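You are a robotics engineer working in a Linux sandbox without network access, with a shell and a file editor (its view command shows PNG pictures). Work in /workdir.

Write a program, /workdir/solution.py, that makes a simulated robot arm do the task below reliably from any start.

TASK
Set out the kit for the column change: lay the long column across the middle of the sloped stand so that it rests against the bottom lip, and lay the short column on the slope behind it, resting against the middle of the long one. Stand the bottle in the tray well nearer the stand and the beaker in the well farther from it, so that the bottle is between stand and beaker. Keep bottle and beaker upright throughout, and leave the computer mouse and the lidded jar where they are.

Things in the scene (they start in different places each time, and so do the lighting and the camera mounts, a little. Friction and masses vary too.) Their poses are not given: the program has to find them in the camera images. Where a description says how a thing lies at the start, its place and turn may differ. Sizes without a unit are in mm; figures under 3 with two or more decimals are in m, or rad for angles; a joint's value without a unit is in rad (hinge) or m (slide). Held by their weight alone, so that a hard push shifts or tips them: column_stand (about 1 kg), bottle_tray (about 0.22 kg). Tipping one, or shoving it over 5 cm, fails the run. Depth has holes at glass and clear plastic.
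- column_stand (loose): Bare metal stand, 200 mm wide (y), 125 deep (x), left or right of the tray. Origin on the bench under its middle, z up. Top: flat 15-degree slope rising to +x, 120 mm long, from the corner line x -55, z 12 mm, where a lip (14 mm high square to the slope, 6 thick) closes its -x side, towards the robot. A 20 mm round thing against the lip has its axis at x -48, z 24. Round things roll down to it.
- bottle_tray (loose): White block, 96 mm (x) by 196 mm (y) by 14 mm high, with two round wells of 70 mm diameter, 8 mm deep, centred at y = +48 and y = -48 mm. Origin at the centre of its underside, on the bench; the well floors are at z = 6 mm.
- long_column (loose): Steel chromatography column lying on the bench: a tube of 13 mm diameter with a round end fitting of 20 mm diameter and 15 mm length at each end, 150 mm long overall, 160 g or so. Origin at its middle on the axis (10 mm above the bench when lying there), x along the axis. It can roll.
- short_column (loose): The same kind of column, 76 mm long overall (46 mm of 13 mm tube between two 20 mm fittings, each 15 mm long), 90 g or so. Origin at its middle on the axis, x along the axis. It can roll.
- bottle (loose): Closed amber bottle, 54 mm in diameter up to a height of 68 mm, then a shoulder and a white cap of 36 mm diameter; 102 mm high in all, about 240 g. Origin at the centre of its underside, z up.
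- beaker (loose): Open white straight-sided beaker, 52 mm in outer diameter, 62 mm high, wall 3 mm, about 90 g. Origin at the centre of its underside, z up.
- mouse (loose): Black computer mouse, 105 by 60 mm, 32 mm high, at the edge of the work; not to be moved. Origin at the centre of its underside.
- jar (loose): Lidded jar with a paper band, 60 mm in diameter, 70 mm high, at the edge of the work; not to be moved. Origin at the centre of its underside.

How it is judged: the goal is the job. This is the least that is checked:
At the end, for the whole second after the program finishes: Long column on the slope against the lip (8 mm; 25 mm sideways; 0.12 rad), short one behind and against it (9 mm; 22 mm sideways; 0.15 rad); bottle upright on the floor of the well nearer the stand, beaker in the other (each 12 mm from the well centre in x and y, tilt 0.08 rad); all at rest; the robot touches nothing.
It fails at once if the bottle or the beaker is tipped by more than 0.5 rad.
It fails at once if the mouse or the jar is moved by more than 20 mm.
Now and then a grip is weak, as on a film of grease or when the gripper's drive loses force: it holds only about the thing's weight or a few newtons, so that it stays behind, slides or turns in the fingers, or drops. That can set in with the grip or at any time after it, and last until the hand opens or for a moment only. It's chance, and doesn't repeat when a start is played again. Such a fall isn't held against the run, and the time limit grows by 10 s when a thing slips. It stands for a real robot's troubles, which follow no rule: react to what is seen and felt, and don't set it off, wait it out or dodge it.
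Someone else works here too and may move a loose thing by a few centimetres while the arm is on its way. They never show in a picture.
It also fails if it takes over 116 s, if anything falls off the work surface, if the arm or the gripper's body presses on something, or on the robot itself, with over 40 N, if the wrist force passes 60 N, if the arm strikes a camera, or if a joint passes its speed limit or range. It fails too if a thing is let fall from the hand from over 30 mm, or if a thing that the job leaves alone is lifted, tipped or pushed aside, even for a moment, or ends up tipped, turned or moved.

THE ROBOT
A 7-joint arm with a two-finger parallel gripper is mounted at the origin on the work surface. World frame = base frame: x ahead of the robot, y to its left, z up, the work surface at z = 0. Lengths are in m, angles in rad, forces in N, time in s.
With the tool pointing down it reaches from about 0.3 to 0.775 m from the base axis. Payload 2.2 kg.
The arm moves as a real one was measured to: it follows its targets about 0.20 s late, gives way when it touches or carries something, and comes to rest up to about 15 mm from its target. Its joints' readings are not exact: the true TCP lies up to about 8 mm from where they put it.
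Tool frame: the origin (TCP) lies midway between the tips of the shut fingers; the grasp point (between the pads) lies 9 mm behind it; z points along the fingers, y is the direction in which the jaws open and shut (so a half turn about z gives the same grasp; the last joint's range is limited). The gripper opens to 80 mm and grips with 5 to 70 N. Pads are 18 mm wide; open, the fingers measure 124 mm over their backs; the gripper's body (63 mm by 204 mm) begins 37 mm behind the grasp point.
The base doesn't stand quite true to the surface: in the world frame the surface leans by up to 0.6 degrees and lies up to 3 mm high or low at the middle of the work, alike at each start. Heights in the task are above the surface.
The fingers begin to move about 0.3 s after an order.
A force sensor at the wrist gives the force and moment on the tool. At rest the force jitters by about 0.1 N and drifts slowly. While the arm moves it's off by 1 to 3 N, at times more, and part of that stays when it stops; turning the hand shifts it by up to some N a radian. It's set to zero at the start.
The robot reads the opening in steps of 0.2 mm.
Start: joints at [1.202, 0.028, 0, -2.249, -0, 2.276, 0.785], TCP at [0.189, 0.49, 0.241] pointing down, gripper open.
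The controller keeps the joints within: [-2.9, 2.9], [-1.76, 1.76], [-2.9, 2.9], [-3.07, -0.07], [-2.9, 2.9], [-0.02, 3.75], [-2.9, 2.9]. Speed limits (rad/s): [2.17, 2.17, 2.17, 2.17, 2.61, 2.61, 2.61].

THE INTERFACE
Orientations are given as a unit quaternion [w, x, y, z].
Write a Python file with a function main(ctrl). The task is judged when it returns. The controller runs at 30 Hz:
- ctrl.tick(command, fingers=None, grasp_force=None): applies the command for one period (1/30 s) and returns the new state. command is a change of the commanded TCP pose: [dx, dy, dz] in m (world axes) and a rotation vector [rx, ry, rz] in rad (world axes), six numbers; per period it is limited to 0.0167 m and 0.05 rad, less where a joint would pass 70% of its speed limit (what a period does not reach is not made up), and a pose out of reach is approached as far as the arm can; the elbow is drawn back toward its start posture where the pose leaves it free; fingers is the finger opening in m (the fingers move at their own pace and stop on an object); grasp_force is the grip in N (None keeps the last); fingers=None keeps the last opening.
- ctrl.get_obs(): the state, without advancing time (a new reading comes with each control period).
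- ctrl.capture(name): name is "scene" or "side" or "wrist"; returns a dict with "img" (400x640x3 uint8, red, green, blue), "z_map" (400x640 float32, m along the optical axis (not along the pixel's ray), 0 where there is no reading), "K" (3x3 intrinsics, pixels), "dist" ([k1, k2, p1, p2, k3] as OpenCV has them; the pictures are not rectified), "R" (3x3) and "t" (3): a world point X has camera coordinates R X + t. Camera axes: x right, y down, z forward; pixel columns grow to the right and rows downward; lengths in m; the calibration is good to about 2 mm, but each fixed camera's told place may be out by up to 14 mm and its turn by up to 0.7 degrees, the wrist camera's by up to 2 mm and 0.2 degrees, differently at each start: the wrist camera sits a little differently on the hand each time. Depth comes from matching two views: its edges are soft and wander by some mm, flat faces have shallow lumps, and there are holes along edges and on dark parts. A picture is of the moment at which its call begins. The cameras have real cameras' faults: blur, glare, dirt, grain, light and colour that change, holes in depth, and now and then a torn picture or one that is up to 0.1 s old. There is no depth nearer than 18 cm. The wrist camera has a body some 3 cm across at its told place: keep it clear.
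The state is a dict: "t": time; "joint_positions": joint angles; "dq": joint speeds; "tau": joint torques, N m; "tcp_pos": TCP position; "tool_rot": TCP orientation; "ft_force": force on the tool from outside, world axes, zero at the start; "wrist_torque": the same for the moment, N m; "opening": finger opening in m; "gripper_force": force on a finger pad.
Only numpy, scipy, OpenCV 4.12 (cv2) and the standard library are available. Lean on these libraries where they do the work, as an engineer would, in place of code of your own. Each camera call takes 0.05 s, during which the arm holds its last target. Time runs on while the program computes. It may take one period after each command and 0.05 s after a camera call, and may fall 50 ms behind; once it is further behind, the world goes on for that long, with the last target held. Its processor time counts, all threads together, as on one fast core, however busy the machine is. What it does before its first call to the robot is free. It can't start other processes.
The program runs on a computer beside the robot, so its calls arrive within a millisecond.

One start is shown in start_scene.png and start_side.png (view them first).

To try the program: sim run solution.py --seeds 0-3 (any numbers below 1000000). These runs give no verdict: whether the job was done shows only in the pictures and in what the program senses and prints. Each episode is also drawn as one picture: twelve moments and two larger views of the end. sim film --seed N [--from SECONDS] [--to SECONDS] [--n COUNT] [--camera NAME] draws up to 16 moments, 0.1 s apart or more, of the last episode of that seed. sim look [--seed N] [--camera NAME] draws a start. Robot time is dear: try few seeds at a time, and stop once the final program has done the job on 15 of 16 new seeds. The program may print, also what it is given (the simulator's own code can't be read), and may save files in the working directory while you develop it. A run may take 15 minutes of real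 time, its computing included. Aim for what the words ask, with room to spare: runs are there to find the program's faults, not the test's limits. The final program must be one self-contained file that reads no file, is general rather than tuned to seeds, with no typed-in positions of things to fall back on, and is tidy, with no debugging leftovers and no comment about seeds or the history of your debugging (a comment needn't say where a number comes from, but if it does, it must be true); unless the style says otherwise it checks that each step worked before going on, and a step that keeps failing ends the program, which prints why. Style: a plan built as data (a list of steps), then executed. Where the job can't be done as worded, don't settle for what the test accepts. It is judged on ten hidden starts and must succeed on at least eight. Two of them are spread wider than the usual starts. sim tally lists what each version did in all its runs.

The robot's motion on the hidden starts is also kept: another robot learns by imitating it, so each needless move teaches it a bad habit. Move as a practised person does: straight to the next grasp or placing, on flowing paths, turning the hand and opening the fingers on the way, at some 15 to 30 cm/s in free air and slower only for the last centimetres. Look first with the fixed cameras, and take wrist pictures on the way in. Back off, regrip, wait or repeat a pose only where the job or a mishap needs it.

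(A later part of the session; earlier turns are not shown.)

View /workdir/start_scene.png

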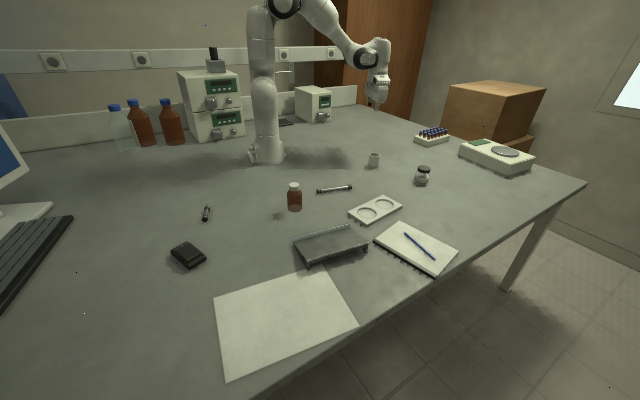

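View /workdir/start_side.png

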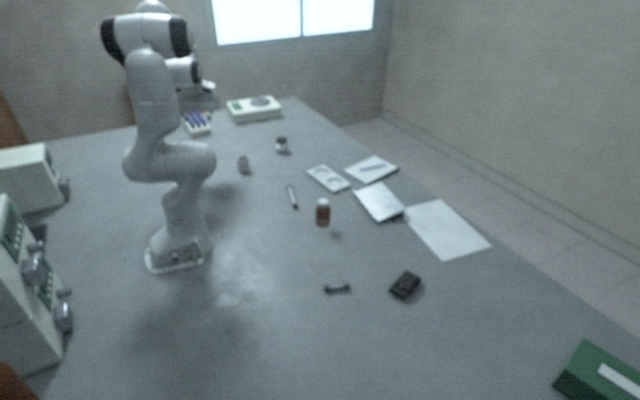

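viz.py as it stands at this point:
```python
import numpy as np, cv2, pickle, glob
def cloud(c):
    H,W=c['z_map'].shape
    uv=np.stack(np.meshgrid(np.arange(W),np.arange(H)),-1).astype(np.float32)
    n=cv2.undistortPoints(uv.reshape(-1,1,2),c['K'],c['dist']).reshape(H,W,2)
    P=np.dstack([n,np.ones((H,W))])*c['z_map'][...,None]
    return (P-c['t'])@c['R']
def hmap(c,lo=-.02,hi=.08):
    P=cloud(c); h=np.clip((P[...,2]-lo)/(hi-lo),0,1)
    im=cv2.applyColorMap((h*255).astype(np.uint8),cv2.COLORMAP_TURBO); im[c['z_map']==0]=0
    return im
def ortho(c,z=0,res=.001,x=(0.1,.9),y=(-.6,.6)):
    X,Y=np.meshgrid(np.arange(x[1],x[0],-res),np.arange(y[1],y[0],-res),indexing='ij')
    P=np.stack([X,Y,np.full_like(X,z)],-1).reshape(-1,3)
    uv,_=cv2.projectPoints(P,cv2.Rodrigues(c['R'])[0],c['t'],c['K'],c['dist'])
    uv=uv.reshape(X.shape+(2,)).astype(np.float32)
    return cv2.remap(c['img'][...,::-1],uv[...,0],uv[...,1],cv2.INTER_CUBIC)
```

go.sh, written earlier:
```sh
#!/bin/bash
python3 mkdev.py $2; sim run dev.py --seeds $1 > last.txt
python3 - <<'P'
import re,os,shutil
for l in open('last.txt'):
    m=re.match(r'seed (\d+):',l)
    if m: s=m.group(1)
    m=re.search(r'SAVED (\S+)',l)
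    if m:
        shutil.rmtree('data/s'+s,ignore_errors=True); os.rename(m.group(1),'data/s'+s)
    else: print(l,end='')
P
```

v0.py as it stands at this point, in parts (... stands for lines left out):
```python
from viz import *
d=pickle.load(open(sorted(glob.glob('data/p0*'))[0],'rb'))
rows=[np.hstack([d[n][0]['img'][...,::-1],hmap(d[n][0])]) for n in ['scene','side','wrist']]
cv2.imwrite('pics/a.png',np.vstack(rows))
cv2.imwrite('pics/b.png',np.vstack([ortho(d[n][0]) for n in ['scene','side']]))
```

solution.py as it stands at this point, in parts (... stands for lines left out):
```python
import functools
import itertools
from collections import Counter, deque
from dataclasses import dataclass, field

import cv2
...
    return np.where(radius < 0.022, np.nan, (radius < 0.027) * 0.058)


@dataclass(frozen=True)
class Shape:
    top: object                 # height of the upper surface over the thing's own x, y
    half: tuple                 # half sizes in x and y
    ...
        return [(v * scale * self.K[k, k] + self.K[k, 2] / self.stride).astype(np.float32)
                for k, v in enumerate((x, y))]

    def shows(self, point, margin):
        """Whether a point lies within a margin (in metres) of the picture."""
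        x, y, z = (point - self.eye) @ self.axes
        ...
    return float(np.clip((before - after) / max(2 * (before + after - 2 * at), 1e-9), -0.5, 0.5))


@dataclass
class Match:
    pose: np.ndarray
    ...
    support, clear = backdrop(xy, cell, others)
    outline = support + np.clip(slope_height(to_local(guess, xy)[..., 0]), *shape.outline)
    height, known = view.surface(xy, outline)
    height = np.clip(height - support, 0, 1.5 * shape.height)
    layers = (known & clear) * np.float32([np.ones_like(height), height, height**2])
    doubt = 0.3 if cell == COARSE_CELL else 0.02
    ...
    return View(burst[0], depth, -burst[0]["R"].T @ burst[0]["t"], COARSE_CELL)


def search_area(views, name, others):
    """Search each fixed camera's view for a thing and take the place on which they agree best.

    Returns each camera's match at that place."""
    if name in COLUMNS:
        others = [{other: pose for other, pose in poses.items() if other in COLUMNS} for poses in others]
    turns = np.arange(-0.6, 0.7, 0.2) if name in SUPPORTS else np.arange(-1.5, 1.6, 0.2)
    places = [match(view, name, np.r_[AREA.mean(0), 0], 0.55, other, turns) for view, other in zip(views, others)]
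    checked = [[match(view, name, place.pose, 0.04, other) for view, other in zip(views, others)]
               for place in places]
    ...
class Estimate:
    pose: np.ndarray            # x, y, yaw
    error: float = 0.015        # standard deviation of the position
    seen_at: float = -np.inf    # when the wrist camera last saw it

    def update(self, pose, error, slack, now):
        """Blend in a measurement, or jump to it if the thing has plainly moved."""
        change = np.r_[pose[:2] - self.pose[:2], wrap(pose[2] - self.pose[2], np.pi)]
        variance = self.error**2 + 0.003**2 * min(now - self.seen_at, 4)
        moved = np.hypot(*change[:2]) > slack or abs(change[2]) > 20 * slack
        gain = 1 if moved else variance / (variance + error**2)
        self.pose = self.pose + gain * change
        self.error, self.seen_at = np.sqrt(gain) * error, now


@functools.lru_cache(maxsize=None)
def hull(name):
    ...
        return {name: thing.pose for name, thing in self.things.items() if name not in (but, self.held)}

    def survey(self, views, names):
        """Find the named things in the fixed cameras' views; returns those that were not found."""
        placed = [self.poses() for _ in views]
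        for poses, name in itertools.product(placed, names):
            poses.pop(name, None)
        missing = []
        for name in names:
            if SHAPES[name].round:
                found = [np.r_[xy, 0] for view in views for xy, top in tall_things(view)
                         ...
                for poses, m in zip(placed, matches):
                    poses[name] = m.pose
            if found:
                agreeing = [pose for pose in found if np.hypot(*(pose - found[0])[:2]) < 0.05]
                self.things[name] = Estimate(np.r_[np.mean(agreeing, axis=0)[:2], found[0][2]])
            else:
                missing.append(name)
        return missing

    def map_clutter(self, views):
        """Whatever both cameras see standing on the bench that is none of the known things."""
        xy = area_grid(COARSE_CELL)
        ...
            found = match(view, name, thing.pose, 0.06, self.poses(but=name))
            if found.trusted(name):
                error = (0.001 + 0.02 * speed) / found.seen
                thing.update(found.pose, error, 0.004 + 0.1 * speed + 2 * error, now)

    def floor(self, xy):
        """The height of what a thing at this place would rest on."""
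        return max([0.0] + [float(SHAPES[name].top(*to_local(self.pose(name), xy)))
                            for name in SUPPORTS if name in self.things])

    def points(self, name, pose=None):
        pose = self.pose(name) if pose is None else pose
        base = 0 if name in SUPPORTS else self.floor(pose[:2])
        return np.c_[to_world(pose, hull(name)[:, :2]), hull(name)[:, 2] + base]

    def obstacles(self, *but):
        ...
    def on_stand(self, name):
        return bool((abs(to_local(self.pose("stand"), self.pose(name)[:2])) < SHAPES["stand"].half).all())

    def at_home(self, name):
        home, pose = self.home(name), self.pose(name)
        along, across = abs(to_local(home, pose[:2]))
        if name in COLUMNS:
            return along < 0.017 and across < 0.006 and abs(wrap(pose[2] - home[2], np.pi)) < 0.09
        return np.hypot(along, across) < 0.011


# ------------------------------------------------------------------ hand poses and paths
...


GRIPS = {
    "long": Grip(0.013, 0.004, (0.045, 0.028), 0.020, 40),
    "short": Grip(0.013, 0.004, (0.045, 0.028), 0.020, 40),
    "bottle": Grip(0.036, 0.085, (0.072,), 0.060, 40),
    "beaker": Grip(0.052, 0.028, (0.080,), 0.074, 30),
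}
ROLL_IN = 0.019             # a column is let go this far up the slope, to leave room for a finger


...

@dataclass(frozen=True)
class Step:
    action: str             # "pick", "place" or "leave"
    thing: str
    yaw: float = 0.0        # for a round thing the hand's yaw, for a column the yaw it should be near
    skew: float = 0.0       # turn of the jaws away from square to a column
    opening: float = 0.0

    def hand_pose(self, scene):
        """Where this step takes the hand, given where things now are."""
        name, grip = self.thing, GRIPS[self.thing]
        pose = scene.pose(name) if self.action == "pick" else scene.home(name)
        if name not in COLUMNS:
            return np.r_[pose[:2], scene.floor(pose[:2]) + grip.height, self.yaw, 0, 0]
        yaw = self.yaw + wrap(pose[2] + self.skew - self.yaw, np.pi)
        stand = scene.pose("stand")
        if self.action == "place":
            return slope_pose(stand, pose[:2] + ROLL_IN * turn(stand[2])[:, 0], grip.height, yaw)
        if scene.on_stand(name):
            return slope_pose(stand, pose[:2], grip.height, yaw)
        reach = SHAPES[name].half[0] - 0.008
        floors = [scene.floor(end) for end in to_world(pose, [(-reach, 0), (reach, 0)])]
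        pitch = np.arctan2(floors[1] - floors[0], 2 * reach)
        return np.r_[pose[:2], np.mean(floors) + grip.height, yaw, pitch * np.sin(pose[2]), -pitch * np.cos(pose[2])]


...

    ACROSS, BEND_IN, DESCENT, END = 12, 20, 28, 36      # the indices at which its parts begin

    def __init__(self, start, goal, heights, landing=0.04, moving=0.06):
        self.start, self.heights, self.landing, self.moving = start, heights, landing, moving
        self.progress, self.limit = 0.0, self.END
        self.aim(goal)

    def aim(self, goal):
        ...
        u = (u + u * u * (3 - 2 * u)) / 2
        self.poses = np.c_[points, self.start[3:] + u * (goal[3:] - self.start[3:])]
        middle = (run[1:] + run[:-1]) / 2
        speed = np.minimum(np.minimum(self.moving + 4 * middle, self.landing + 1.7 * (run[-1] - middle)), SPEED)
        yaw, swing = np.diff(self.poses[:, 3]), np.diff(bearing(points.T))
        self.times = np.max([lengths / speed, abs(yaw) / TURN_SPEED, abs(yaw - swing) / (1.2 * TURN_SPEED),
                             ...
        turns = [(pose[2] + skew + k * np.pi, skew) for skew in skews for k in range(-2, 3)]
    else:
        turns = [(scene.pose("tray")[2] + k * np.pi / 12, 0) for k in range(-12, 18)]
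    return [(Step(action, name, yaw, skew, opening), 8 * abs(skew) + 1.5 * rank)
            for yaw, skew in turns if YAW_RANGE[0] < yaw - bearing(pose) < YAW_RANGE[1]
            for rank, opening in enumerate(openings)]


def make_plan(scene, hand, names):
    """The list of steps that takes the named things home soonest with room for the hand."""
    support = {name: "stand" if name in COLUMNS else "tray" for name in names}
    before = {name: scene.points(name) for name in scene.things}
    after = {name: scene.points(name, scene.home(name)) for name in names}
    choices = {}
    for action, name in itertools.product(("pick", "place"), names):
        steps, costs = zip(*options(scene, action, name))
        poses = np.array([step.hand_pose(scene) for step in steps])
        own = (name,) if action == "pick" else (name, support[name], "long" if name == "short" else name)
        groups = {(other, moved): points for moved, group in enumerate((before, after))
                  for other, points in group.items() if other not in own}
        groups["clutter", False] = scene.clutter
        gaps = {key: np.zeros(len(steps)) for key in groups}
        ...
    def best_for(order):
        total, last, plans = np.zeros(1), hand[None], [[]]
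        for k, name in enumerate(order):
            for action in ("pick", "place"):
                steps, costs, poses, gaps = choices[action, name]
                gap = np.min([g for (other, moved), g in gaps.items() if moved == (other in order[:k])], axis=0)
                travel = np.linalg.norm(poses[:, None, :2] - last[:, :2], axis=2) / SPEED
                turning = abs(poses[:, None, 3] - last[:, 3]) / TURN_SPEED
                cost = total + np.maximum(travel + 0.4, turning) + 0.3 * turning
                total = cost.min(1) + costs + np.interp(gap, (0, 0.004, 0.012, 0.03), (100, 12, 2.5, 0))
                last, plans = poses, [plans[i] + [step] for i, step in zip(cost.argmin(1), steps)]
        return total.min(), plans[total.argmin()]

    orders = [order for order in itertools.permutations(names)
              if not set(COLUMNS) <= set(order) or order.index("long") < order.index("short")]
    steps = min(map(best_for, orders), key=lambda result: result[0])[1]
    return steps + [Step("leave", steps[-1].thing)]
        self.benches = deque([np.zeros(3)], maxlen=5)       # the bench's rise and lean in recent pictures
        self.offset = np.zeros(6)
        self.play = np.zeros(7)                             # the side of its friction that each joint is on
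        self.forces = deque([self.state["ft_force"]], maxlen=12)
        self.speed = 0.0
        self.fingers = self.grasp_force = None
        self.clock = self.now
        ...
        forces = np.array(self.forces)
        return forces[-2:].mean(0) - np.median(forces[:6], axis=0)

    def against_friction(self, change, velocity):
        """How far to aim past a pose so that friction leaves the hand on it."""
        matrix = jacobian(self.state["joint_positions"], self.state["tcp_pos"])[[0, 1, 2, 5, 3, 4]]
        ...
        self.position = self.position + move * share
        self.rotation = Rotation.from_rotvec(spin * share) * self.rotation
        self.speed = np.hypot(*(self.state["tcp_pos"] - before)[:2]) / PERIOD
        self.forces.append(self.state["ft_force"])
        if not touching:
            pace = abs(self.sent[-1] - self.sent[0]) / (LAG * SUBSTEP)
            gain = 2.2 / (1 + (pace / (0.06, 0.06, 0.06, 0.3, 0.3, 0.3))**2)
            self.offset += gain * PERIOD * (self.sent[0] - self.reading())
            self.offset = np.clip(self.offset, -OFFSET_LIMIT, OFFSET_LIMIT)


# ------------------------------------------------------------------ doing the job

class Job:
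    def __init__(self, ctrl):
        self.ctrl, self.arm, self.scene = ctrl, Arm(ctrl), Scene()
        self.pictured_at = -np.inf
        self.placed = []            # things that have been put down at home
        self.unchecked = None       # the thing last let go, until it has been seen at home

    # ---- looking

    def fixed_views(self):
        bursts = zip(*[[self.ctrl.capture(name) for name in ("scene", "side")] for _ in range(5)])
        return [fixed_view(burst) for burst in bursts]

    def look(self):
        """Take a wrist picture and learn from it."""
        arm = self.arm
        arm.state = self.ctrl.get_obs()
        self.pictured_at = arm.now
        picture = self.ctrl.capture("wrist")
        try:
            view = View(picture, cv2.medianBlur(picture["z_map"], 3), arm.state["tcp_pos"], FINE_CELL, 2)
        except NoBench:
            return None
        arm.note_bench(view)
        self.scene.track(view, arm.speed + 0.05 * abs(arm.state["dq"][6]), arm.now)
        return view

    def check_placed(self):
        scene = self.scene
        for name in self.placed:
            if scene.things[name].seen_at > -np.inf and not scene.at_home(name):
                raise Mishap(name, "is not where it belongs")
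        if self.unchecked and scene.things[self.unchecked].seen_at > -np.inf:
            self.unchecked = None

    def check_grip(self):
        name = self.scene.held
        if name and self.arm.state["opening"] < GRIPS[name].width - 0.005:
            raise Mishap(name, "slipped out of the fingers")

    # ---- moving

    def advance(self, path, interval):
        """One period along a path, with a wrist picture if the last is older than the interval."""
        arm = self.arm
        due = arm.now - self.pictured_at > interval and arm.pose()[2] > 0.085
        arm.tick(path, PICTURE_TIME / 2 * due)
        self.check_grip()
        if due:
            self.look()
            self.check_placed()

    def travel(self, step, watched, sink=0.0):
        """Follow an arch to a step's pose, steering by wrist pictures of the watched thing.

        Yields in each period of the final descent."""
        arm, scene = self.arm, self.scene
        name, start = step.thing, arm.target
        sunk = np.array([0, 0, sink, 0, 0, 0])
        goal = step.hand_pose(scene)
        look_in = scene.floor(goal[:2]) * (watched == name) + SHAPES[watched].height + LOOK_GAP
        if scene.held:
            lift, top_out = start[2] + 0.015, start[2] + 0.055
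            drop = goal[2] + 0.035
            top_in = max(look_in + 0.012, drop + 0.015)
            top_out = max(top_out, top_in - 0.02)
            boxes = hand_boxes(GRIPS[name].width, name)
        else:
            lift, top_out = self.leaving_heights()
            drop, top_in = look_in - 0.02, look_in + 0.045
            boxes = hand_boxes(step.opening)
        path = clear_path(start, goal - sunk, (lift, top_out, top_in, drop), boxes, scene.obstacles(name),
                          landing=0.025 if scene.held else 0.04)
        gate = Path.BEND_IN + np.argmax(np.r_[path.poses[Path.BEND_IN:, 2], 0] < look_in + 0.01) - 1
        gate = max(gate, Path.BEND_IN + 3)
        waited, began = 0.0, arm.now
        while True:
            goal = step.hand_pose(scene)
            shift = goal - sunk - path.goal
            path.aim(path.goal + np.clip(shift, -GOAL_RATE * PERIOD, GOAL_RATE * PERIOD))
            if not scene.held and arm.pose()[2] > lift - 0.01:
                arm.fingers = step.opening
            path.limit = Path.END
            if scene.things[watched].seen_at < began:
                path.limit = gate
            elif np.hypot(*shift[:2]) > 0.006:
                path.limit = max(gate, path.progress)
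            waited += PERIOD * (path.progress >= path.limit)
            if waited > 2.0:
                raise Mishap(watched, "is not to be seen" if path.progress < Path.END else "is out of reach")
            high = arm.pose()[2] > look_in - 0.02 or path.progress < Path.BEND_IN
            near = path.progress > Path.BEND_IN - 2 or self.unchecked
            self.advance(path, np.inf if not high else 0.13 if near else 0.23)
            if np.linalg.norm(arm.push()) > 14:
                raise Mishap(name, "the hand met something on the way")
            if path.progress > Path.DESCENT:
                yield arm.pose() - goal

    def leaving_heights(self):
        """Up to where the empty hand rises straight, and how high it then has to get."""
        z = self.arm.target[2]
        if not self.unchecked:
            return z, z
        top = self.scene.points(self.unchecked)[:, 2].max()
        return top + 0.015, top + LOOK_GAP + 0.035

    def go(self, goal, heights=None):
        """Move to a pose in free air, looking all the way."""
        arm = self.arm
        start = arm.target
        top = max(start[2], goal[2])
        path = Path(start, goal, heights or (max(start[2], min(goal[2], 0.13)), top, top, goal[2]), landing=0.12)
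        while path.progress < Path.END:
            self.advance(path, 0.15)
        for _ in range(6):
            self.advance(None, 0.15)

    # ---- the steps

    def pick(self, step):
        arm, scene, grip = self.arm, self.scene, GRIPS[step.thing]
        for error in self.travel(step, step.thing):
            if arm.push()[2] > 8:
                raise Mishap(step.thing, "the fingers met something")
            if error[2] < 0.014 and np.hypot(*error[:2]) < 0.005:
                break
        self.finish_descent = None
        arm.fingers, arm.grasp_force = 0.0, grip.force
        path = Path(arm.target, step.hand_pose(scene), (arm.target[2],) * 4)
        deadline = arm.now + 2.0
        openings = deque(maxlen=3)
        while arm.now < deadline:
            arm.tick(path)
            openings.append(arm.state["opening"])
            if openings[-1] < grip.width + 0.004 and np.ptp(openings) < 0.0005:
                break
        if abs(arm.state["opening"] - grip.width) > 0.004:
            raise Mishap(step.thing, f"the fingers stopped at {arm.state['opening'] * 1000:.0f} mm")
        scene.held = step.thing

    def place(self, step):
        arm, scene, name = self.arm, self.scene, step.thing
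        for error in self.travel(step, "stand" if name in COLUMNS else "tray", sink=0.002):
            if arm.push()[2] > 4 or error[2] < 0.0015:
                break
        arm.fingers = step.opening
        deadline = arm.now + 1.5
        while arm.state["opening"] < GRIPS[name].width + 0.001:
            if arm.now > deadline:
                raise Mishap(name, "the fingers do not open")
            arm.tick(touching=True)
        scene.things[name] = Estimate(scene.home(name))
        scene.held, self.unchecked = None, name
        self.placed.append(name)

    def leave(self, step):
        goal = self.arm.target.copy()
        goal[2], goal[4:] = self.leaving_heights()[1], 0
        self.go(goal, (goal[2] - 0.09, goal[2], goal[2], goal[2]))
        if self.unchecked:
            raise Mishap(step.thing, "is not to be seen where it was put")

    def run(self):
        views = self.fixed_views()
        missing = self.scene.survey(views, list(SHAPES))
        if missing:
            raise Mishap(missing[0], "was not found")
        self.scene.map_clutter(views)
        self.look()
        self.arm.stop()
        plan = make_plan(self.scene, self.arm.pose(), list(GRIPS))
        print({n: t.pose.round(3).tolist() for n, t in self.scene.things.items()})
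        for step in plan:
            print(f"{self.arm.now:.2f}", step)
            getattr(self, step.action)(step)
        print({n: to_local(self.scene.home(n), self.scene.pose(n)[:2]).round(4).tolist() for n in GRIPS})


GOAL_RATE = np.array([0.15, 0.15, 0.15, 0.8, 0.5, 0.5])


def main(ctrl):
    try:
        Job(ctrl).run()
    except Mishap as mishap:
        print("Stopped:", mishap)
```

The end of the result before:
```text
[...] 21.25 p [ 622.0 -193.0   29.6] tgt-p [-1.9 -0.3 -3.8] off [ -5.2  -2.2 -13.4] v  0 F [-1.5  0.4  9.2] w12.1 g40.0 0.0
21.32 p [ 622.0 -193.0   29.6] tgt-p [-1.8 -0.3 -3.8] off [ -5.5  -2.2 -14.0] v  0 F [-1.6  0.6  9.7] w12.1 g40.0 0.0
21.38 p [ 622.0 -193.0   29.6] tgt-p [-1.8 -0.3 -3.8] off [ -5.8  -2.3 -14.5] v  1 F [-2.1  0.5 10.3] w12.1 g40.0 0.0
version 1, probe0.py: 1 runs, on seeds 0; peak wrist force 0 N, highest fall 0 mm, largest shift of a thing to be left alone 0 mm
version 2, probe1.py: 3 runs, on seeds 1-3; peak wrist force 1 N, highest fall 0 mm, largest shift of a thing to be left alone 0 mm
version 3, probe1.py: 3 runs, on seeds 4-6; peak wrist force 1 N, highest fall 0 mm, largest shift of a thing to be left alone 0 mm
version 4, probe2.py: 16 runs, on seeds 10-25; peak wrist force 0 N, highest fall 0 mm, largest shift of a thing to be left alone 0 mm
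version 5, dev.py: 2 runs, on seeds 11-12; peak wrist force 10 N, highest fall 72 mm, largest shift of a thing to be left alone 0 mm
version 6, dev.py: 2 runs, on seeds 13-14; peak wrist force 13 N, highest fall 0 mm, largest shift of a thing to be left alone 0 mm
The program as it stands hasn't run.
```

```bash
cd /workdir; cat > wp.py <<'E'
from viz import *
import sys
s=sys.argv[1];ts=[float(x) for x in sys.argv[2:]]
P=[pickle.load(open(f,'rb')) for f in sorted(glob.glob('data/s%s/p*.pkl'%s))];P=[p for p in P if p['name']=='wrist']
ims=[]
for t in ts:
    c=min(P,key=lambda p:abs(p['obs']['t']-t));im=np.hstack([c['img'][...,::-1],hmap(c,-.01,.06)])
    im=cv2.resize(im,None,fx=.65,fy=.65,interpolation=cv2.INTER_AREA);cv2.putText(im,'%.2f z%.3f'%(c['obs']['t'],c['obs']['tcp_pos'][2]),(5,15),0,.5,(0,0,255));ims.append(im)
if len(ims)%2: ims.append(ims[0]*0)
cv2.imwrite('pics/a.png',np.vstack([np.hstack(ims[i:i+2]) for i in range(0,len(ims),2)]))
E
python3 wp.py 14 6.2 7.0 14.5 16.5 23 24.7 31 32
```

View /workdir/pics/a.png

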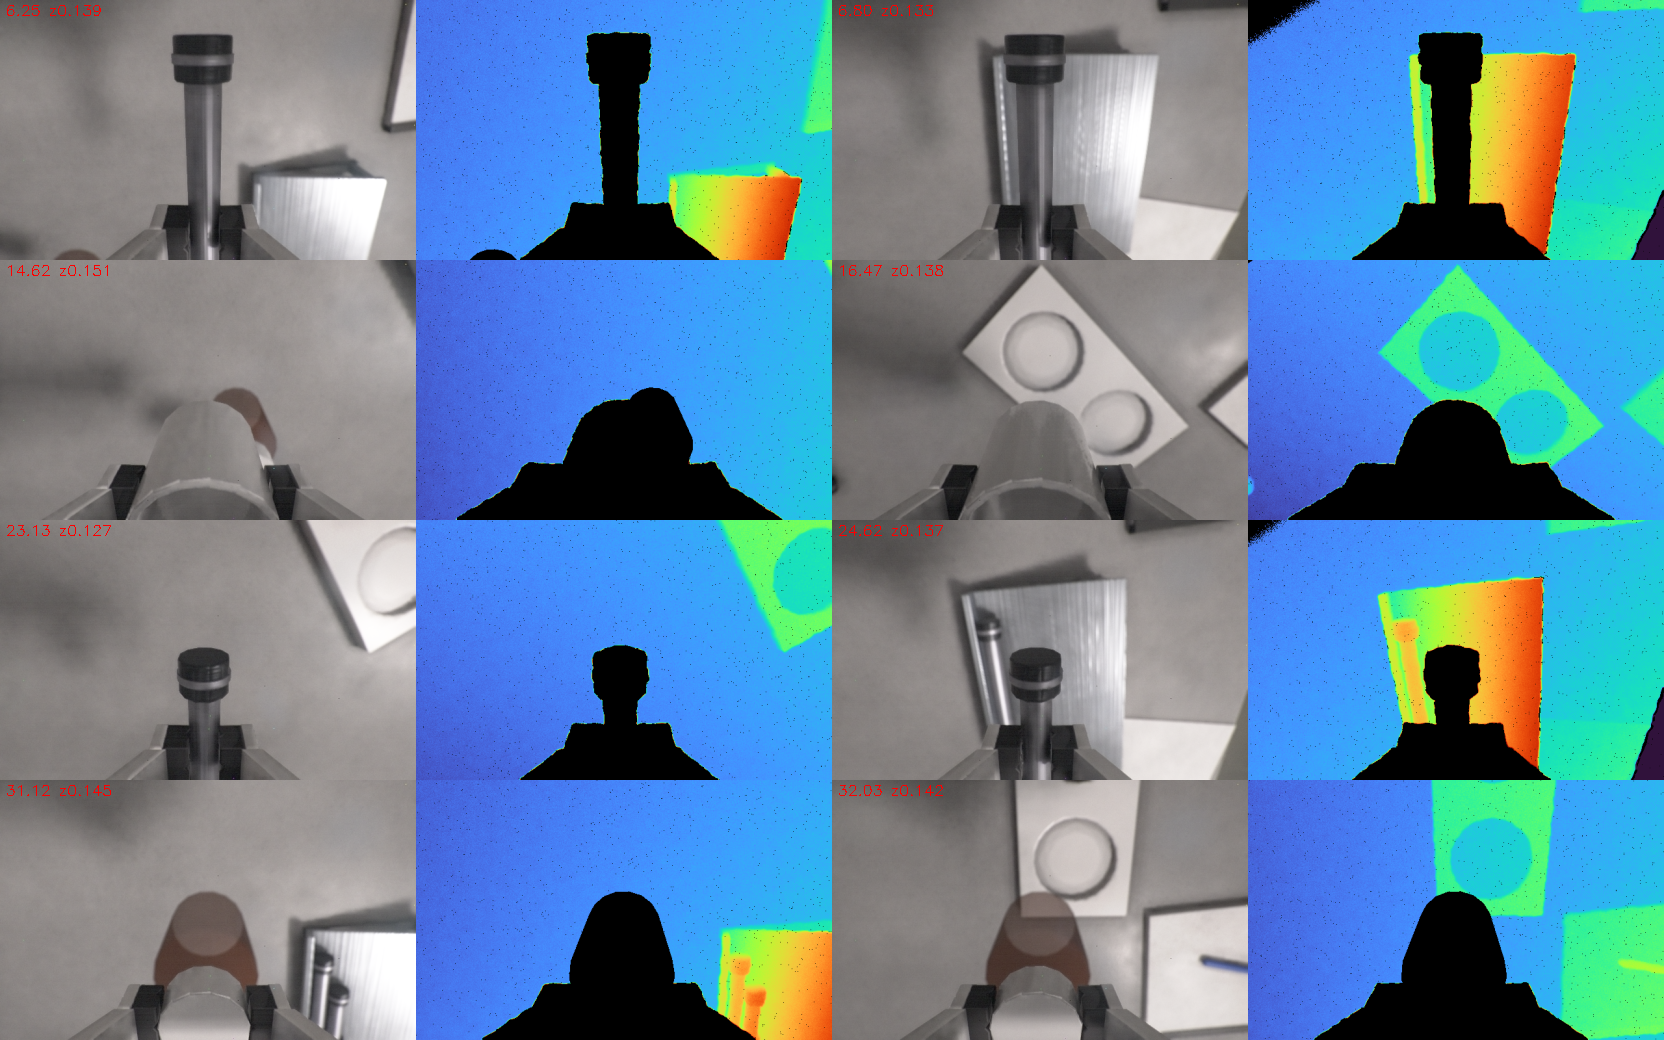

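```bash
cd /workdir; python3 - <<'E'
s=open('solution.py').read()
s=s[:s.index("# ------------------------------------------------------------------ doing the job")]+'''# ------------------------------------------------------------------ doing the job

GOAL_RATE = np.array([0.15, 0.15, 0.15, 0.8, 0.5, 0.5])     # how fast a path's goal may follow a new sighting
SEARCH_HEIGHT = 0.22
MAX_FAILURES = 4            # for each thing


class Job:
    def __init__(self, ctrl):
        self.ctrl, self.arm, self.scene = ctrl, Arm(ctrl), Scene()
        self.pictured_at = -np.inf
        self.placed = set()         # things that have been put down at home
        self.unchecked = None       # the thing last let go, until it has been seen at home

    # ---- looking and checking

    def survey(self, names):
        """Look for things with the fixed cameras."""
        bursts = zip(*[[self.ctrl.capture(camera) for camera in ("scene", "side")] for _ in range(5)])
        views = [fixed_view(burst) for burst in bursts]
        self.scene.survey(views, names)
        return views

    def look(self):
        """Take a wrist picture and learn from it."""
        arm = self.arm
        arm.state = self.ctrl.get_obs()
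        self.pictured_at = arm.now
        picture = self.ctrl.capture("wrist")
        try:
            view = View(picture, cv2.medianBlur(picture["z_map"], 3), arm.state["tcp_pos"], FINE_CELL, 2)
        except NoBench:
            return None
        arm.note_bench(view)
        self.scene.track(view, arm.speed + 0.05 * abs(arm.state["dq"][6]), arm.now)
        return view

    def check_placed(self):
        for name in self.placed:
            thing = self.scene.things[name]
            if thing.sightings >= 2 and not self.scene.at_home(name):
                raise Mishap(name, "is not where it belongs")
            if name == self.unchecked and thing.sightings and self.scene.at_home(name):
                self.unchecked = None

    def gripping(self, name):
        return abs(self.arm.state["opening"] - GRIPS[name].width) < 0.004

    # ---- moving

    def advance(self, path, interval=np.inf):
        """One period along a path, with a wrist picture if the last is older than the interval."""
        arm, held = self.arm, self.scene.held
        due = arm.now - self.pictured_at > interval and arm.pose()[2] > 0.085
        arm.tick(path, PICTURE_TIME / 2 * due)
        if held and not self.gripping(held):
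            raise Mishap(held, "slipped out of the fingers")
        if due:
            self.look()
            self.check_placed()

    def go(self, goal, speed=SPEED, interval=0.15):
        """Move straight to a pose."""
        arm = self.arm
        start = arm.target
        path = Path(start, goal, (start[2], start[2], goal[2], goal[2]), landing=0.1, top_speed=speed)
        while path.progress < Path.END:
            self.advance(path, interval)
        arrived = arm.now
        while arm.now < arrived + 0.35:
            self.advance(path, interval)

    def leaving_heights(self):
        """Up to where the empty hand rises straight, and how high it then goes to see what it left."""
        z = self.arm.target[2]
        if not self.unchecked:
            return z, z
        top = self.scene.points(self.unchecked)[:, 2].max()
        return max(z, top + 0.015), max(z, top + LOOK_GAP + 0.03)

    def arch(self, step, goal, look_height):
        """The path from here to a step's pose."""
        arm, scene = self.arm, self.scene
        start = arm.target
        if scene.held:
            rest = scene.floor(start[:2]) + GRIPS[step.thing].height
            drop = goal[2] + 0.04
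            top_in = max(look_height + 0.012, drop + 0.015)
            lift, top_out = max(start[2], rest + 0.015), max(start[2], rest + 0.055, top_in - 0.02)
            boxes = hand_boxes(GRIPS[step.thing].width, step.thing)
        else:
            lift, top_out = self.leaving_heights()
            drop, top_in = look_height - 0.02, look_height + 0.045
            if np.hypot(*(goal - start)[:2]) < 0.08 and start[2] > look_height:
                top_in = min(top_in, top_out)
            boxes = hand_boxes(step.opening)
        return clear_path(start, goal, (lift, top_out, top_in, drop), boxes, scene.obstacles(step.thing),
                          moving=max(arm.speed, 0.06))

    def travel(self, step, watched):
        """Follow an arch to a step's pose, steering by wrist pictures of the watched thing.

        In each period of the final descent it yields how far the hand is from that pose."""
        arm, scene = self.arm, self.scene
        beyond = np.array([0, 0, -0.004 if scene.held else 0, 0, 0, 0])     # to be sure of touching down
        look_height = scene.points(watched)[:, 2].max() + LOOK_GAP
        path = self.arch(step, step.hand_pose(scene) + beyond, look_height)
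        gate = max(np.flatnonzero(np.r_[1, path.poses[1:, 2]] > look_height)[-1], Path.BEND_IN + 3)
        waited = 0.0
        while True:
            goal = step.hand_pose(scene)
            shift = goal + beyond - path.goal
            path.aim(path.goal + np.clip(shift, -GOAL_RATE * PERIOD, GOAL_RATE * PERIOD))
            height = arm.pose()[2]
            if not scene.held and height > path.heights[0] - 0.01:
                arm.fingers = step.opening
            in_sight = height > look_height - 0.02 or path.progress < gate
            unseen = in_sight and arm.now - scene.things[watched].seen_at > 1.2
            path.limit = gate if unseen or np.hypot(*shift[:2]) > 0.006 else Path.END
            waited += PERIOD * (path.progress >= path.limit)
            if unseen and waited > 0.7:
                raise Mishap(watched, "is not to be seen where it was")
            if waited > 2.5:
                raise Mishap(step.thing, "the hand does not get there")
            if self.unchecked and path.progress > Path.DESCENT:
                raise Mishap(self.unchecked, "was not seen after it was let go")
            keen = path.progress > Path.BEND_IN - 2 or self.unchecked
            self.advance(path, (0.13 if keen else 0.23) if in_sight else np.inf)
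            if np.linalg.norm(arm.push()) > 15:
                raise Mishap(step.thing, "the hand met something on the way")
            if self.pictured_at == arm.now and in_sight and step.room_now(scene) < min(step.room - 0.004, 0.005):
                raise Crowded
            if path.progress > Path.DESCENT:
                yield arm.pose() - goal

    # ---- the steps

    def pick(self, step):
        arm, scene, name = self.arm, self.scene, step.thing
        for error in self.travel(step, name):
            if error[2] < 0.014 and np.hypot(*error[:2]) < 0.005:
                break
            if arm.blocked() and error[2] > 0.005:
                raise Mishap(name, "the fingers met something")
        arm.fingers, arm.grasp_force = 0.0, GRIPS[name].force
        last_bit = Path(arm.target, step.hand_pose(scene), (arm.target[2],) * 4)
        deadline = arm.now + 1.5
        while arm.now < deadline and not (self.gripping(name) and arm.state["gripper_force"] > 3):
            arm.tick(last_bit)
        if not self.gripping(name):
            raise Mishap(name, f"the fingers stopped at {arm.state['opening'] * 1000:.0f} mm")
        scene.held = name

    def place(self, step):
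        arm, name = self.arm, step.thing
        for error in self.travel(step, support_of(name)):
            if error[2] < 0.0045 and np.hypot(*error[:2]) < 0.006:
                break
            if arm.blocked():
                if error[2] > 0.05:
                    raise Mishap(name, "the way down is blocked")
                arm.stop()
                break
        arm.fingers = step.opening
        deadline = arm.now + 1.5
        while arm.state["opening"] < GRIPS[name].width + 0.001:
            if arm.now > deadline:
                break
            arm.tick(touching=True)
        self.let_be(name)

    def nudge(self, step):
        """Slide a column that lies off centre on the stand, where no finger fits behind it, to the middle."""
        arm, scene, name = self.arm, self.scene, step.thing
        for error in self.travel(step, name):
            if error[2] < 0.004:
                break
            if arm.blocked():
                raise Mishap(name, "the fingers met something")
        along = turn(scene.pose("stand")[2])[:, 1]
        way = along @ (scene.home(name) - scene.pose(name))[:2]
        goal = step.hand_pose(scene)
        goal[:2] += along * (way + np.sign(way) * NUDGE_GAP)
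        self.go(goal, speed=0.06, interval=np.inf)
        self.let_be(name)

    def let_be(self, name):
        """Take a thing to be at home until the pictures on the way out tell."""
        self.scene.things[name] = Estimate(self.scene.home(name))
        self.scene.held, self.unchecked = None, name
        self.placed.add(name)

    def leave(self, step):
        goal = self.arm.target.copy()
        goal[2] = self.leaving_heights()[1]
        self.go(goal)
        if self.unchecked:
            raise Mishap(self.unchecked, "was not seen after it was let go")

    def find(self, step):
        """After a mishap: get clear, and look for the thing from above, then with the fixed cameras."""
        arm, scene, name = self.arm, self.scene, step.thing
        if arm.blocked() or np.linalg.norm(arm.push()) > 8:
            arm.stop()
        if scene.held and not self.gripping(scene.held):
            scene.things[scene.held] = Estimate(arm.pose()[[0, 1, 3]])
            scene.held = None
        self.placed.discard(name)
        self.unchecked = None
        if not scene.held and arm.fingers == 0 and name in GRIPS:
            arm.fingers = GRIPS[name].approach[0]
            for _ in range(10 * (arm.state["opening"] > 0.008)):
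                arm.tick()
        self.go(np.r_[arm.target[:2], max(arm.target[2], SEARCH_HEIGHT), arm.target[3], 0, 0])
        if name == scene.held or self.spot(name):
            return
        self.survey([name])
        if not self.spot(name):
            raise Mishap(name, "is not to be found")

    def spot(self, name):
        """Search widely for a thing from here, and then from above where it is thought to be."""
        arm, scene = self.arm, self.scene
        for _ in range(2):
            view = self.look()
            if view and scene.search(view, name, arm.now):
                return True
            above = np.r_[scene.pose(name)[:2], arm.target[2:]]
            above[3] = np.clip(above[3], *(bearing(above) + np.array(YAW_RANGE)))
            if np.hypot(*(above - arm.target)[:2]) > 0.03:
                self.go(above)
        return False

    # ---- planning and executing

    def plan(self):
        """The steps for whatever is not yet at home."""
        scene = self.scene
        self.placed |= {name for name in GRIPS
                        if name != scene.held and scene.things[name].sightings and scene.at_home(name)}
        return make_plan(scene, self.arm.target, [name for name in GRIPS if name not in self.placed])

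    def run(self):
        self.scene.map_clutter(self.survey(list(SHAPES)))
        self.look()
        self.arm.stop()
        failures = Counter()
        print({n: t.pose.round(3).tolist() for n, t in self.scene.things.items()})
        plan = []
        while plan := plan or self.plan():
            step = plan.pop(0)
            print(f"{self.arm.now:.2f} {step.action} {step.thing} yaw {step.yaw:.2f} skew {step.skew} open {step.opening} room {step.room:.3f}")
            try:
                getattr(self, step.action)(step)
            except Crowded:
                plan = []
            except Mishap as mishap:
                print(f"At {self.arm.now:.1f} s, in '{step.action} {step.thing}': {mishap}")
                failures[mishap.thing] += 1
                if failures[mishap.thing] > MAX_FAILURES:
                    raise
                plan = [Step("find", mishap.thing)]
        print({n: to_local(self.scene.home(n), self.scene.pose(n)[:2]).round(4).tolist() for n in GRIPS})


def main(ctrl):
    try:
        Job(ctrl).run()
        print("Done: all four things were seen in their places.")
    except Mishap as mishap:
        print(f"Giving up. {mishap}")
'''
def rep(a,b,n=1):
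    global s
    assert s.count(a)>=1,a
    s=s.replace(a,b)
rep('''@dataclass
class Estimate:''','''class Crowded(Exception):
    """Something has turned out to be in the way of a planned step."""


@dataclass
class Estimate:''')
rep('''last saw it
''','''last saw it
    sightings: int = 0          # how many pictures in a row agree with the pose
    ends: tuple = (0.0, 0.0)    # for a column: how high its two ends lie above the bench
''')
rep('''        self.error, self.seen_at = np.sqrt(gain) * error, now
''','''        self.error, self.seen_at = np.sqrt(gain) * error, now
        self.sightings = 1 if moved else self.sightings + 1
''')
rep('''"""Find the named things in the fixed cameras' views; returns those that were not found."""''','''"""Find the named things in the fixed cameras' views."""''')
rep("        missing = []\n","")
rep('''            if found:
                agreeing = [pose for pose in found if np.hypot(*(pose - found[0])[:2]) < 0.05]
                self.things[name] = Estimate(np.r_[np.mean(agreeing, axis=0)[:2], found[0][2]])
            else:
                missing.append(name)
        return missing
''','''            if not found:
                raise Mishap(name, "is not seen by the fixed cameras")
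            agreeing = [pose for pose in found if np.hypot(*(pose - found[0])[:2]) < 0.05]
            self.things[name] = Estimate(np.r_[np.mean(agreeing, axis=0)[:2], found[0][2]])
''')
rep('''                thing.update(found.pose, error, 0.004 + 0.1 * speed + 2 * error, now)
''','''                thing.update(found.pose, error, 0.004 + 0.1 * speed + 2 * error, now)
                if name in COLUMNS:
                    thing.ends = [view.height_at(end) - shape.height for end in column_ends(name, thing.pose)]

    def search(self, view, name, now):
        """Look for a lost thing all over a wrist picture."""
        found = match(view, name, self.pose(name), 0.25, self.poses(but=name), search_turns(name))
        if found.trusted(name):
            self.things[name] = Estimate(found.pose, 0.003, now, 1)
        return found.trusted(name)
''')
rep('''    def shows(self''','''    def height_at(self, xy):
        """The height of the highest surface about a point; -1 if none was seen."""
        i, j = np.rint((xy - AREA[0]) / self.cell).astype(int)
        return float(self.top[i - 1:i + 2, j - 1:j + 2].max(initial=-1))

    def shows(self''')
rep('''def wrap(''','''def column_ends(name, pose):
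    """The middles of a column's two fittings."""
    reach = SHAPES[name].half[0] - 0.0075
    return to_world(pose, [(-reach, 0), (reach, 0)])


def support_of(name):
    return "stand" if name in COLUMNS else "tray"


def wrap(''')
rep('''    turns = np.arange(-0.6, 0.7, 0.2) if name in SUPPORTS else np.arange(-1.5, 1.6, 0.2)
''','''    turns = search_turns(name)
''')
rep('''def search_area(''','''def search_turns(name):
    return np.arange(-0.6, 0.7, 0.2) if name in SUPPORTS else np.arange(-1.5, 1.6, 0.2)


def search_area(''')
rep("0, 1.5 * shape.height)","0, 1.15 * shape.height)")
rep('''        reach = SHAPES[name].half[0] - 0.008
        floors = [scene.floor(end) for end in to_world(pose, [(-reach, 0), (reach, 0)])]
        pitch = np.arctan2(floors[1] - floors[0], 2 * reach)
''','''        ends = column_ends(name, pose)
        floors = [seen if seen > floor + 0.005 else floor
                  for seen, floor in zip(scene.things[name].ends, map(scene.floor, ends))]
        pitch = np.arctan2(floors[1] - floors[0], np.hypot(*(ends[1] - ends[0])))
''')
rep('''        if scene.on_stand(name):
            return slope_pose(stand, pose[:2], grip.height, yaw)
''','''        if self.action == "nudge":
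            x, y = to_local(stand, pose[:2])
            side = np.sign(y - to_local(stand, scene.home(name)[:2])[1])
            beside = to_world(stand, (x + 0.013, y + side * (SHAPES[name].half[0] + 0.009 + NUDGE_GAP)))
            return slope_pose(stand, beside, 0.006, yaw)
''')
rep('''pose = scene.pose(name) if self.action == "pick" else scene.home(name)
        if name not''','''pose = scene.home(name) if self.action == "place" else scene.pose(name)
        if name not''')
rep('''"pick", "place" or "leave"''','''"pick", "place", "nudge", "leave" or "find"''')
rep('''    opening: float = 0.0

''','''    opening: float = 0.0
    room: float = 0.0       # the gap around the hand when the step was planned

    def touches(self):
        """The things that the hand is meant to come close to."""
        if self.action == "pick":
            return (self.thing,)
        return ("stand", *COLUMNS) if self.thing in COLUMNS else ("tray", self.thing)

    def room_now(self, scene):
        return clearance(self.hand_pose(scene), hand_boxes(self.opening), scene.obstacles(*self.touches()))[0]

''')
rep("ROLL_IN = 0.019 ","NUDGE_GAP = 0.008           # between the fingers and a column's end before a nudge\nROLL_IN = 0.019 ")
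rep("0.013, 0.004, (0.045","0.013, 0.0045, (0.045")
rep("landing=0.04, moving=0.06):","landing=0.04, moving=0.06, top_speed=SPEED):")
rep("        self.progress, self.limit = 0.0, self.END\n","        self.top_speed, self.progress, self.limit = top_speed, 0.0, self.END\n")
rep("(run[-1] - middle)), SPEED)","(run[-1] - middle)), self.top_speed)")
rep("8 * abs(skew) + 1.5 * rank","16 * abs(skew) + 1.5 * rank")
rep("(0, 0.004, 0.012, 0.03), (100, 12, 2.5, 0)","(0, 0.004, 0.008, 0.025), (100, 12, 2, 0)")
a=s.index("def make_plan");b=s.index("    before = {name")
s=s[:a]+'''def make_plan(scene, hand, names):
    """The list of steps that takes the named things home soonest with room for the hand."""
    if not names:
        return []
    for name in names:
        if name != scene.held and scene.needs_nudge(name):
            yaw = min((step.yaw for step, _ in options(scene, "place", name)), key=lambda yaw: abs(yaw - hand[3]))
            return [Step("nudge", name, yaw), Step("leave", name)]
'''+s[b:]
rep('''        own = (name,) if action == "pick" else (name, support[name], "long" if name == "short" else name)
''','')
rep("if other not in own}","if other not in steps[0].touches()}")
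rep('''            for action in ("pick", "place"):
                steps, costs''','''            for action in ("place",) if name == scene.held else ("pick", "place"):
                steps, costs''')
rep('''                last, plans = poses, [plans[i] + [step] for i, step in zip(cost.argmin(1), steps)]''','''                plans = [plans[i] + [replace(step, room=room)] for i, step, room in zip(cost.argmin(1), steps, gap)]
                last = poses''')
rep('''    orders = [order for order in itertools.permutations(names)
              if not set(COLUMNS) <= set(order) or order.index("long") < order.index("short")]''','''    orders = [order for order in itertools.permutations(names) if scene.held in (None, order[0])
              and (scene.held == "short" or [name for name in order if name in COLUMNS] != ["short", "long"])]''')
rep("import dataclass, field","import dataclass, replace")
rep('''    def at_home(self, name):
        home, pose = self.home(name), self.pose(name)
        along, across = abs(to_local(home, pose[:2]))
        if name in COLUMNS:
            return along < 0.017 and across < 0.006 and abs(wrap(pose[2] - home[2], np.pi)) < 0.09
        return np.hypot(along, across) < 0.011
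''','''    def off_home(self, name):
        """How far a thing is from home: along, across and in turn."""
        home, pose = self.home(name), self.pose(name)
        return abs(np.r_[to_local(home, pose[:2]), wrap(pose[2] - home[2], np.pi)])

    def at_home(self, name):
        off = self.off_home(name)
        return (off < (0.017, 0.006, 0.09)).all() if name in COLUMNS else np.hypot(*off[:2]) < 0.011

    def needs_nudge(self, name):
        """Whether a column has rolled down the slope, but not to the middle."""
        if name not in COLUMNS or not self.on_stand(name):
            return False
        along, across, turned = self.off_home(name)
        return along > 0.012 and across < 0.02 and turned < 0.35
''')
rep('''    def against_friction(''','''    def blocked(self):
        """Whether the hand has been brought to rest by something under it.

        The force alone would not do: it jumps by several newtons while the arm moves."""
        heights = list(self.heights)
        still = heights[-4] - heights[-1] < 0.001
        pressing = self.sent[0][2] < heights[-1] - 0.005
        return still and pressing and self.push()[2] > 2

    def against_friction(''')
rep('''        self.forces = deque([self.state["ft_force"]], maxlen=12)
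''','''        self.forces = deque([self.state["ft_force"]], maxlen=18)
        self.heights = deque([self.position[2]] * 4, maxlen=4)
''')
rep('''        self.forces.append(self.state["ft_force"])
''','''        self.forces.append(self.state["ft_force"])
        self.heights.append(self.state["tcp_pos"][2])
''')
open('solution.py','w').write(s)
E
./go.sh 15-18
```

```text
seed 15: ran (37.99 s, 0.39 s of it while the program computed)
  peaks (forces smoothed over 0.04 s; joint_speed as a share of its limit): {'wrist_N': 7.48, 'joint_speed': 0.45}
  printed:
    {'stand': [0.6, 0.298, -0.217], 'tray': [0.619, -0.281, -0.07], 'bottle': [0.4819999933242798, 0.039000000804662704, 0.0], 'beaker': [0.411, 0.391, 0.0], 'long': [0.469, -0.153, -1.547], 'short': [0.378, -0.358, -1.345]}
    0.89 pick beaker yaw 1.24 skew 0 open 0.08 room 0.041
    3.96 place beaker yaw 1.24 skew 0 open 0.074 room 0.087
    At 4.6 s, in 'place beaker': beaker: slipped out of the fingers
    4.59 find beaker yaw 0.00 skew 0.0 open 0.0 room 0.000
    5.99 pick beaker yaw 1.24 skew 0 open 0.08 room 0.042
    8.34 place beaker yaw 1.24 skew 0 open 0.074 room 0.087
    13.29 pick long yaw 1.59 skew 0 open 0.045 room 0.037
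    16.74 place long yaw 1.37 skew 0 open 0.02 room 0.039
    20.56 pick bottle yaw 1.50 skew 0 open 0.072 room 0.100
    24.26 place bottle yaw 1.50 skew 0 open 0.06 room 0.069
    26.99 pick short yaw 1.80 skew 0 open 0.045 room 0.100
    30.73 place short yaw 1.37 skew 0 open 0.02 room 0.046
    35.41 leave short yaw 0.00 skew 0.0 open 0.0 room 0.000
    {'long': [-0.0003, -0.0], 'short': [-0.0006, 0.0004], 'bottle': [0.0003, 0.0015], 'beaker': [0.0011, 0.0018]}
    Done: all four things were seen in their places.
seed 16: ran (31.27 s, 0.53 s of it while the program computed)
  peaks (forces smoothed over 0.04 s; joint_speed as a share of its limit): {'wrist_N': 8.07, 'joint_speed': 0.43}; upsets: ['long_column was moved 20 mm at 9.0 s']
  printed:
    {'stand': [0.563, -0.288, -0.059], 'tray': [0.604, 0.084, 0.154], 'bottle': [0.46799999475479126, 0.08500000089406967, 0.0], 'beaker': [0.49399998784065247, -0.07500000298023224, 0.0], 'long': [0.392, -0.422, 1.359], 'short': [0.428, 0.348, 0.731]}
    0.92 pick bottle yaw 1.20 skew 0 open 0.072 room 0.081
    4.88 place bottle yaw 1.20 skew 0 open 0.06 room 0.100
    6.97 pick long yaw 1.36 skew 0 open 0.045 room 0.037
    11.43 place long yaw 1.51 skew 0 open 0.02 room 0.100
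    14.13 pick beaker yaw 1.46 skew 0 open 0.08 room 0.058
    17.52 place beaker yaw 1.46 skew 0 open 0.074 room 0.034
    20.43 pick short yaw 0.73 skew 0 open 0.045 room 0.019
    24.07 place short yaw 1.51 skew 0 open 0.02 room 0.100
    28.57 leave short yaw 0.00 skew 0.0 open 0.0 room 0.000
    {'long': [-0.0033, 0.0002], 'short': [0.0065, 0.0006], 'bottle': [0.0003, -0.0042], 'beaker': [0.0024, 0.002]}
    Done: all four things were seen in their places.
seed 17: ran (30.47 s, 0.45 s of it while the program computed)
  peaks (forces smoothed over 0.04 s; joint_speed as a share of its limit): {'wrist_N': 9.16, 'joint_speed': 0.55}
  printed:
    {'stand': [0.618, 0.211, -0.058], 'tray': [0.556, -0.105, 0.039], 'bottle': [0.313, 0.396, 0.0], 'beaker': [0.33000001311302185, -0.2669999897480011, 0.0], 'long': [0.466, 0.089, 1.287], 'short': [0.386, -0.205, 0.012]}
    0.89 pick bottle yaw 1.35 skew 0 open 0.072 room 0.100
    3.61 place bottle yaw 1.35 skew 0 open 0.06 room 0.100
    7.24 pick long yaw 1.29 skew 0 open 0.045 room 0.031
    10.41 place long yaw 1.51 skew 0 open 0.02 room 0.100
    13.04 pick beaker yaw 0.30 skew 0 open 0.08 room 0.025
    17.74 place beaker yaw -1.01 skew 0 open 0.074 room 0.025
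    20.79 pick short yaw 0.01 skew 0 open 0.045 room 0.057
    24.11 place short yaw 1.51 skew 0 open 0.02 room 0.100
    27.82 leave short yaw 0.00 skew 0.0 open 0.0 room 0.000
    {'long': [0.0005, 0.0003], 'short': [-0.0024, 0.0005], 'bottle': [0.0008, -0.0011], 'beaker': [0.0024, -0.0002]}
    Done: all four things were seen in their places.
seed 18: ran (31.67 s, 0.39 s of it while the program computed)
  peaks (forces smoothed over 0.04 s; joint_speed as a share of its limit): {'wrist_N': 8.89, 'joint_speed': 0.41}; upsets: ['long_column was moved 35 mm at 3.3 s']
  printed:
    {'stand': [0.654, -0.127, -0.187], 'tray': [0.605, 0.117, 0.021], 'bottle': [0.3269999921321869, -0.2980000078678131, 0.0], 'beaker': [0.4320000112056732, 0.382999986410141, 0.0], 'long': [0.523, -0.012, -1.285], 'short': [0.482, 0.145, -1.43]}
    0.89 pick long yaw 1.86 skew 0 open 0.045 room 0.011
    3.51 pick long yaw 1.61 skew -0.25 open 0.045 room 0.009
    5.38 place long yaw 1.38 skew 0 open 0.02 room 0.083
    7.88 pick short yaw 1.80 skew 0 open 0.045 room 0.028
    11.61 place short yaw 1.38 skew 0 open 0.02 room 0.088
    14.71 pick bottle yaw 1.35 skew 0 open 0.072 room 0.100
    18.84 place bottle yaw 1.35 skew 0 open 0.06 room 0.098
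    22.24 pick beaker yaw 1.35 skew 0 open 0.08 room 0.100
    26.26 place beaker yaw 1.35 skew 0 open 0.074 room 0.034
    29.06 leave beaker yaw 0.00 skew 0.0 open 0.0 room 0.000
    {'long': [0.0005, 0.0017], 'short': [0.0039, 0.0014], 'bottle': [0.0027, -0.0025], 'beaker': [0.0028, 0.0029]}
    Done: all four things were seen in their places.
seed 15 drawn, picture: /workdir/pics/film_31_15.png
seed 16 drawn, picture: /workdir/pics/film_31_16.png
seed 17 drawn, picture: /workdir/pics/film_31_17.png
seed 18 drawn, picture: /workdir/pics/film_31_18.png
4 run
```

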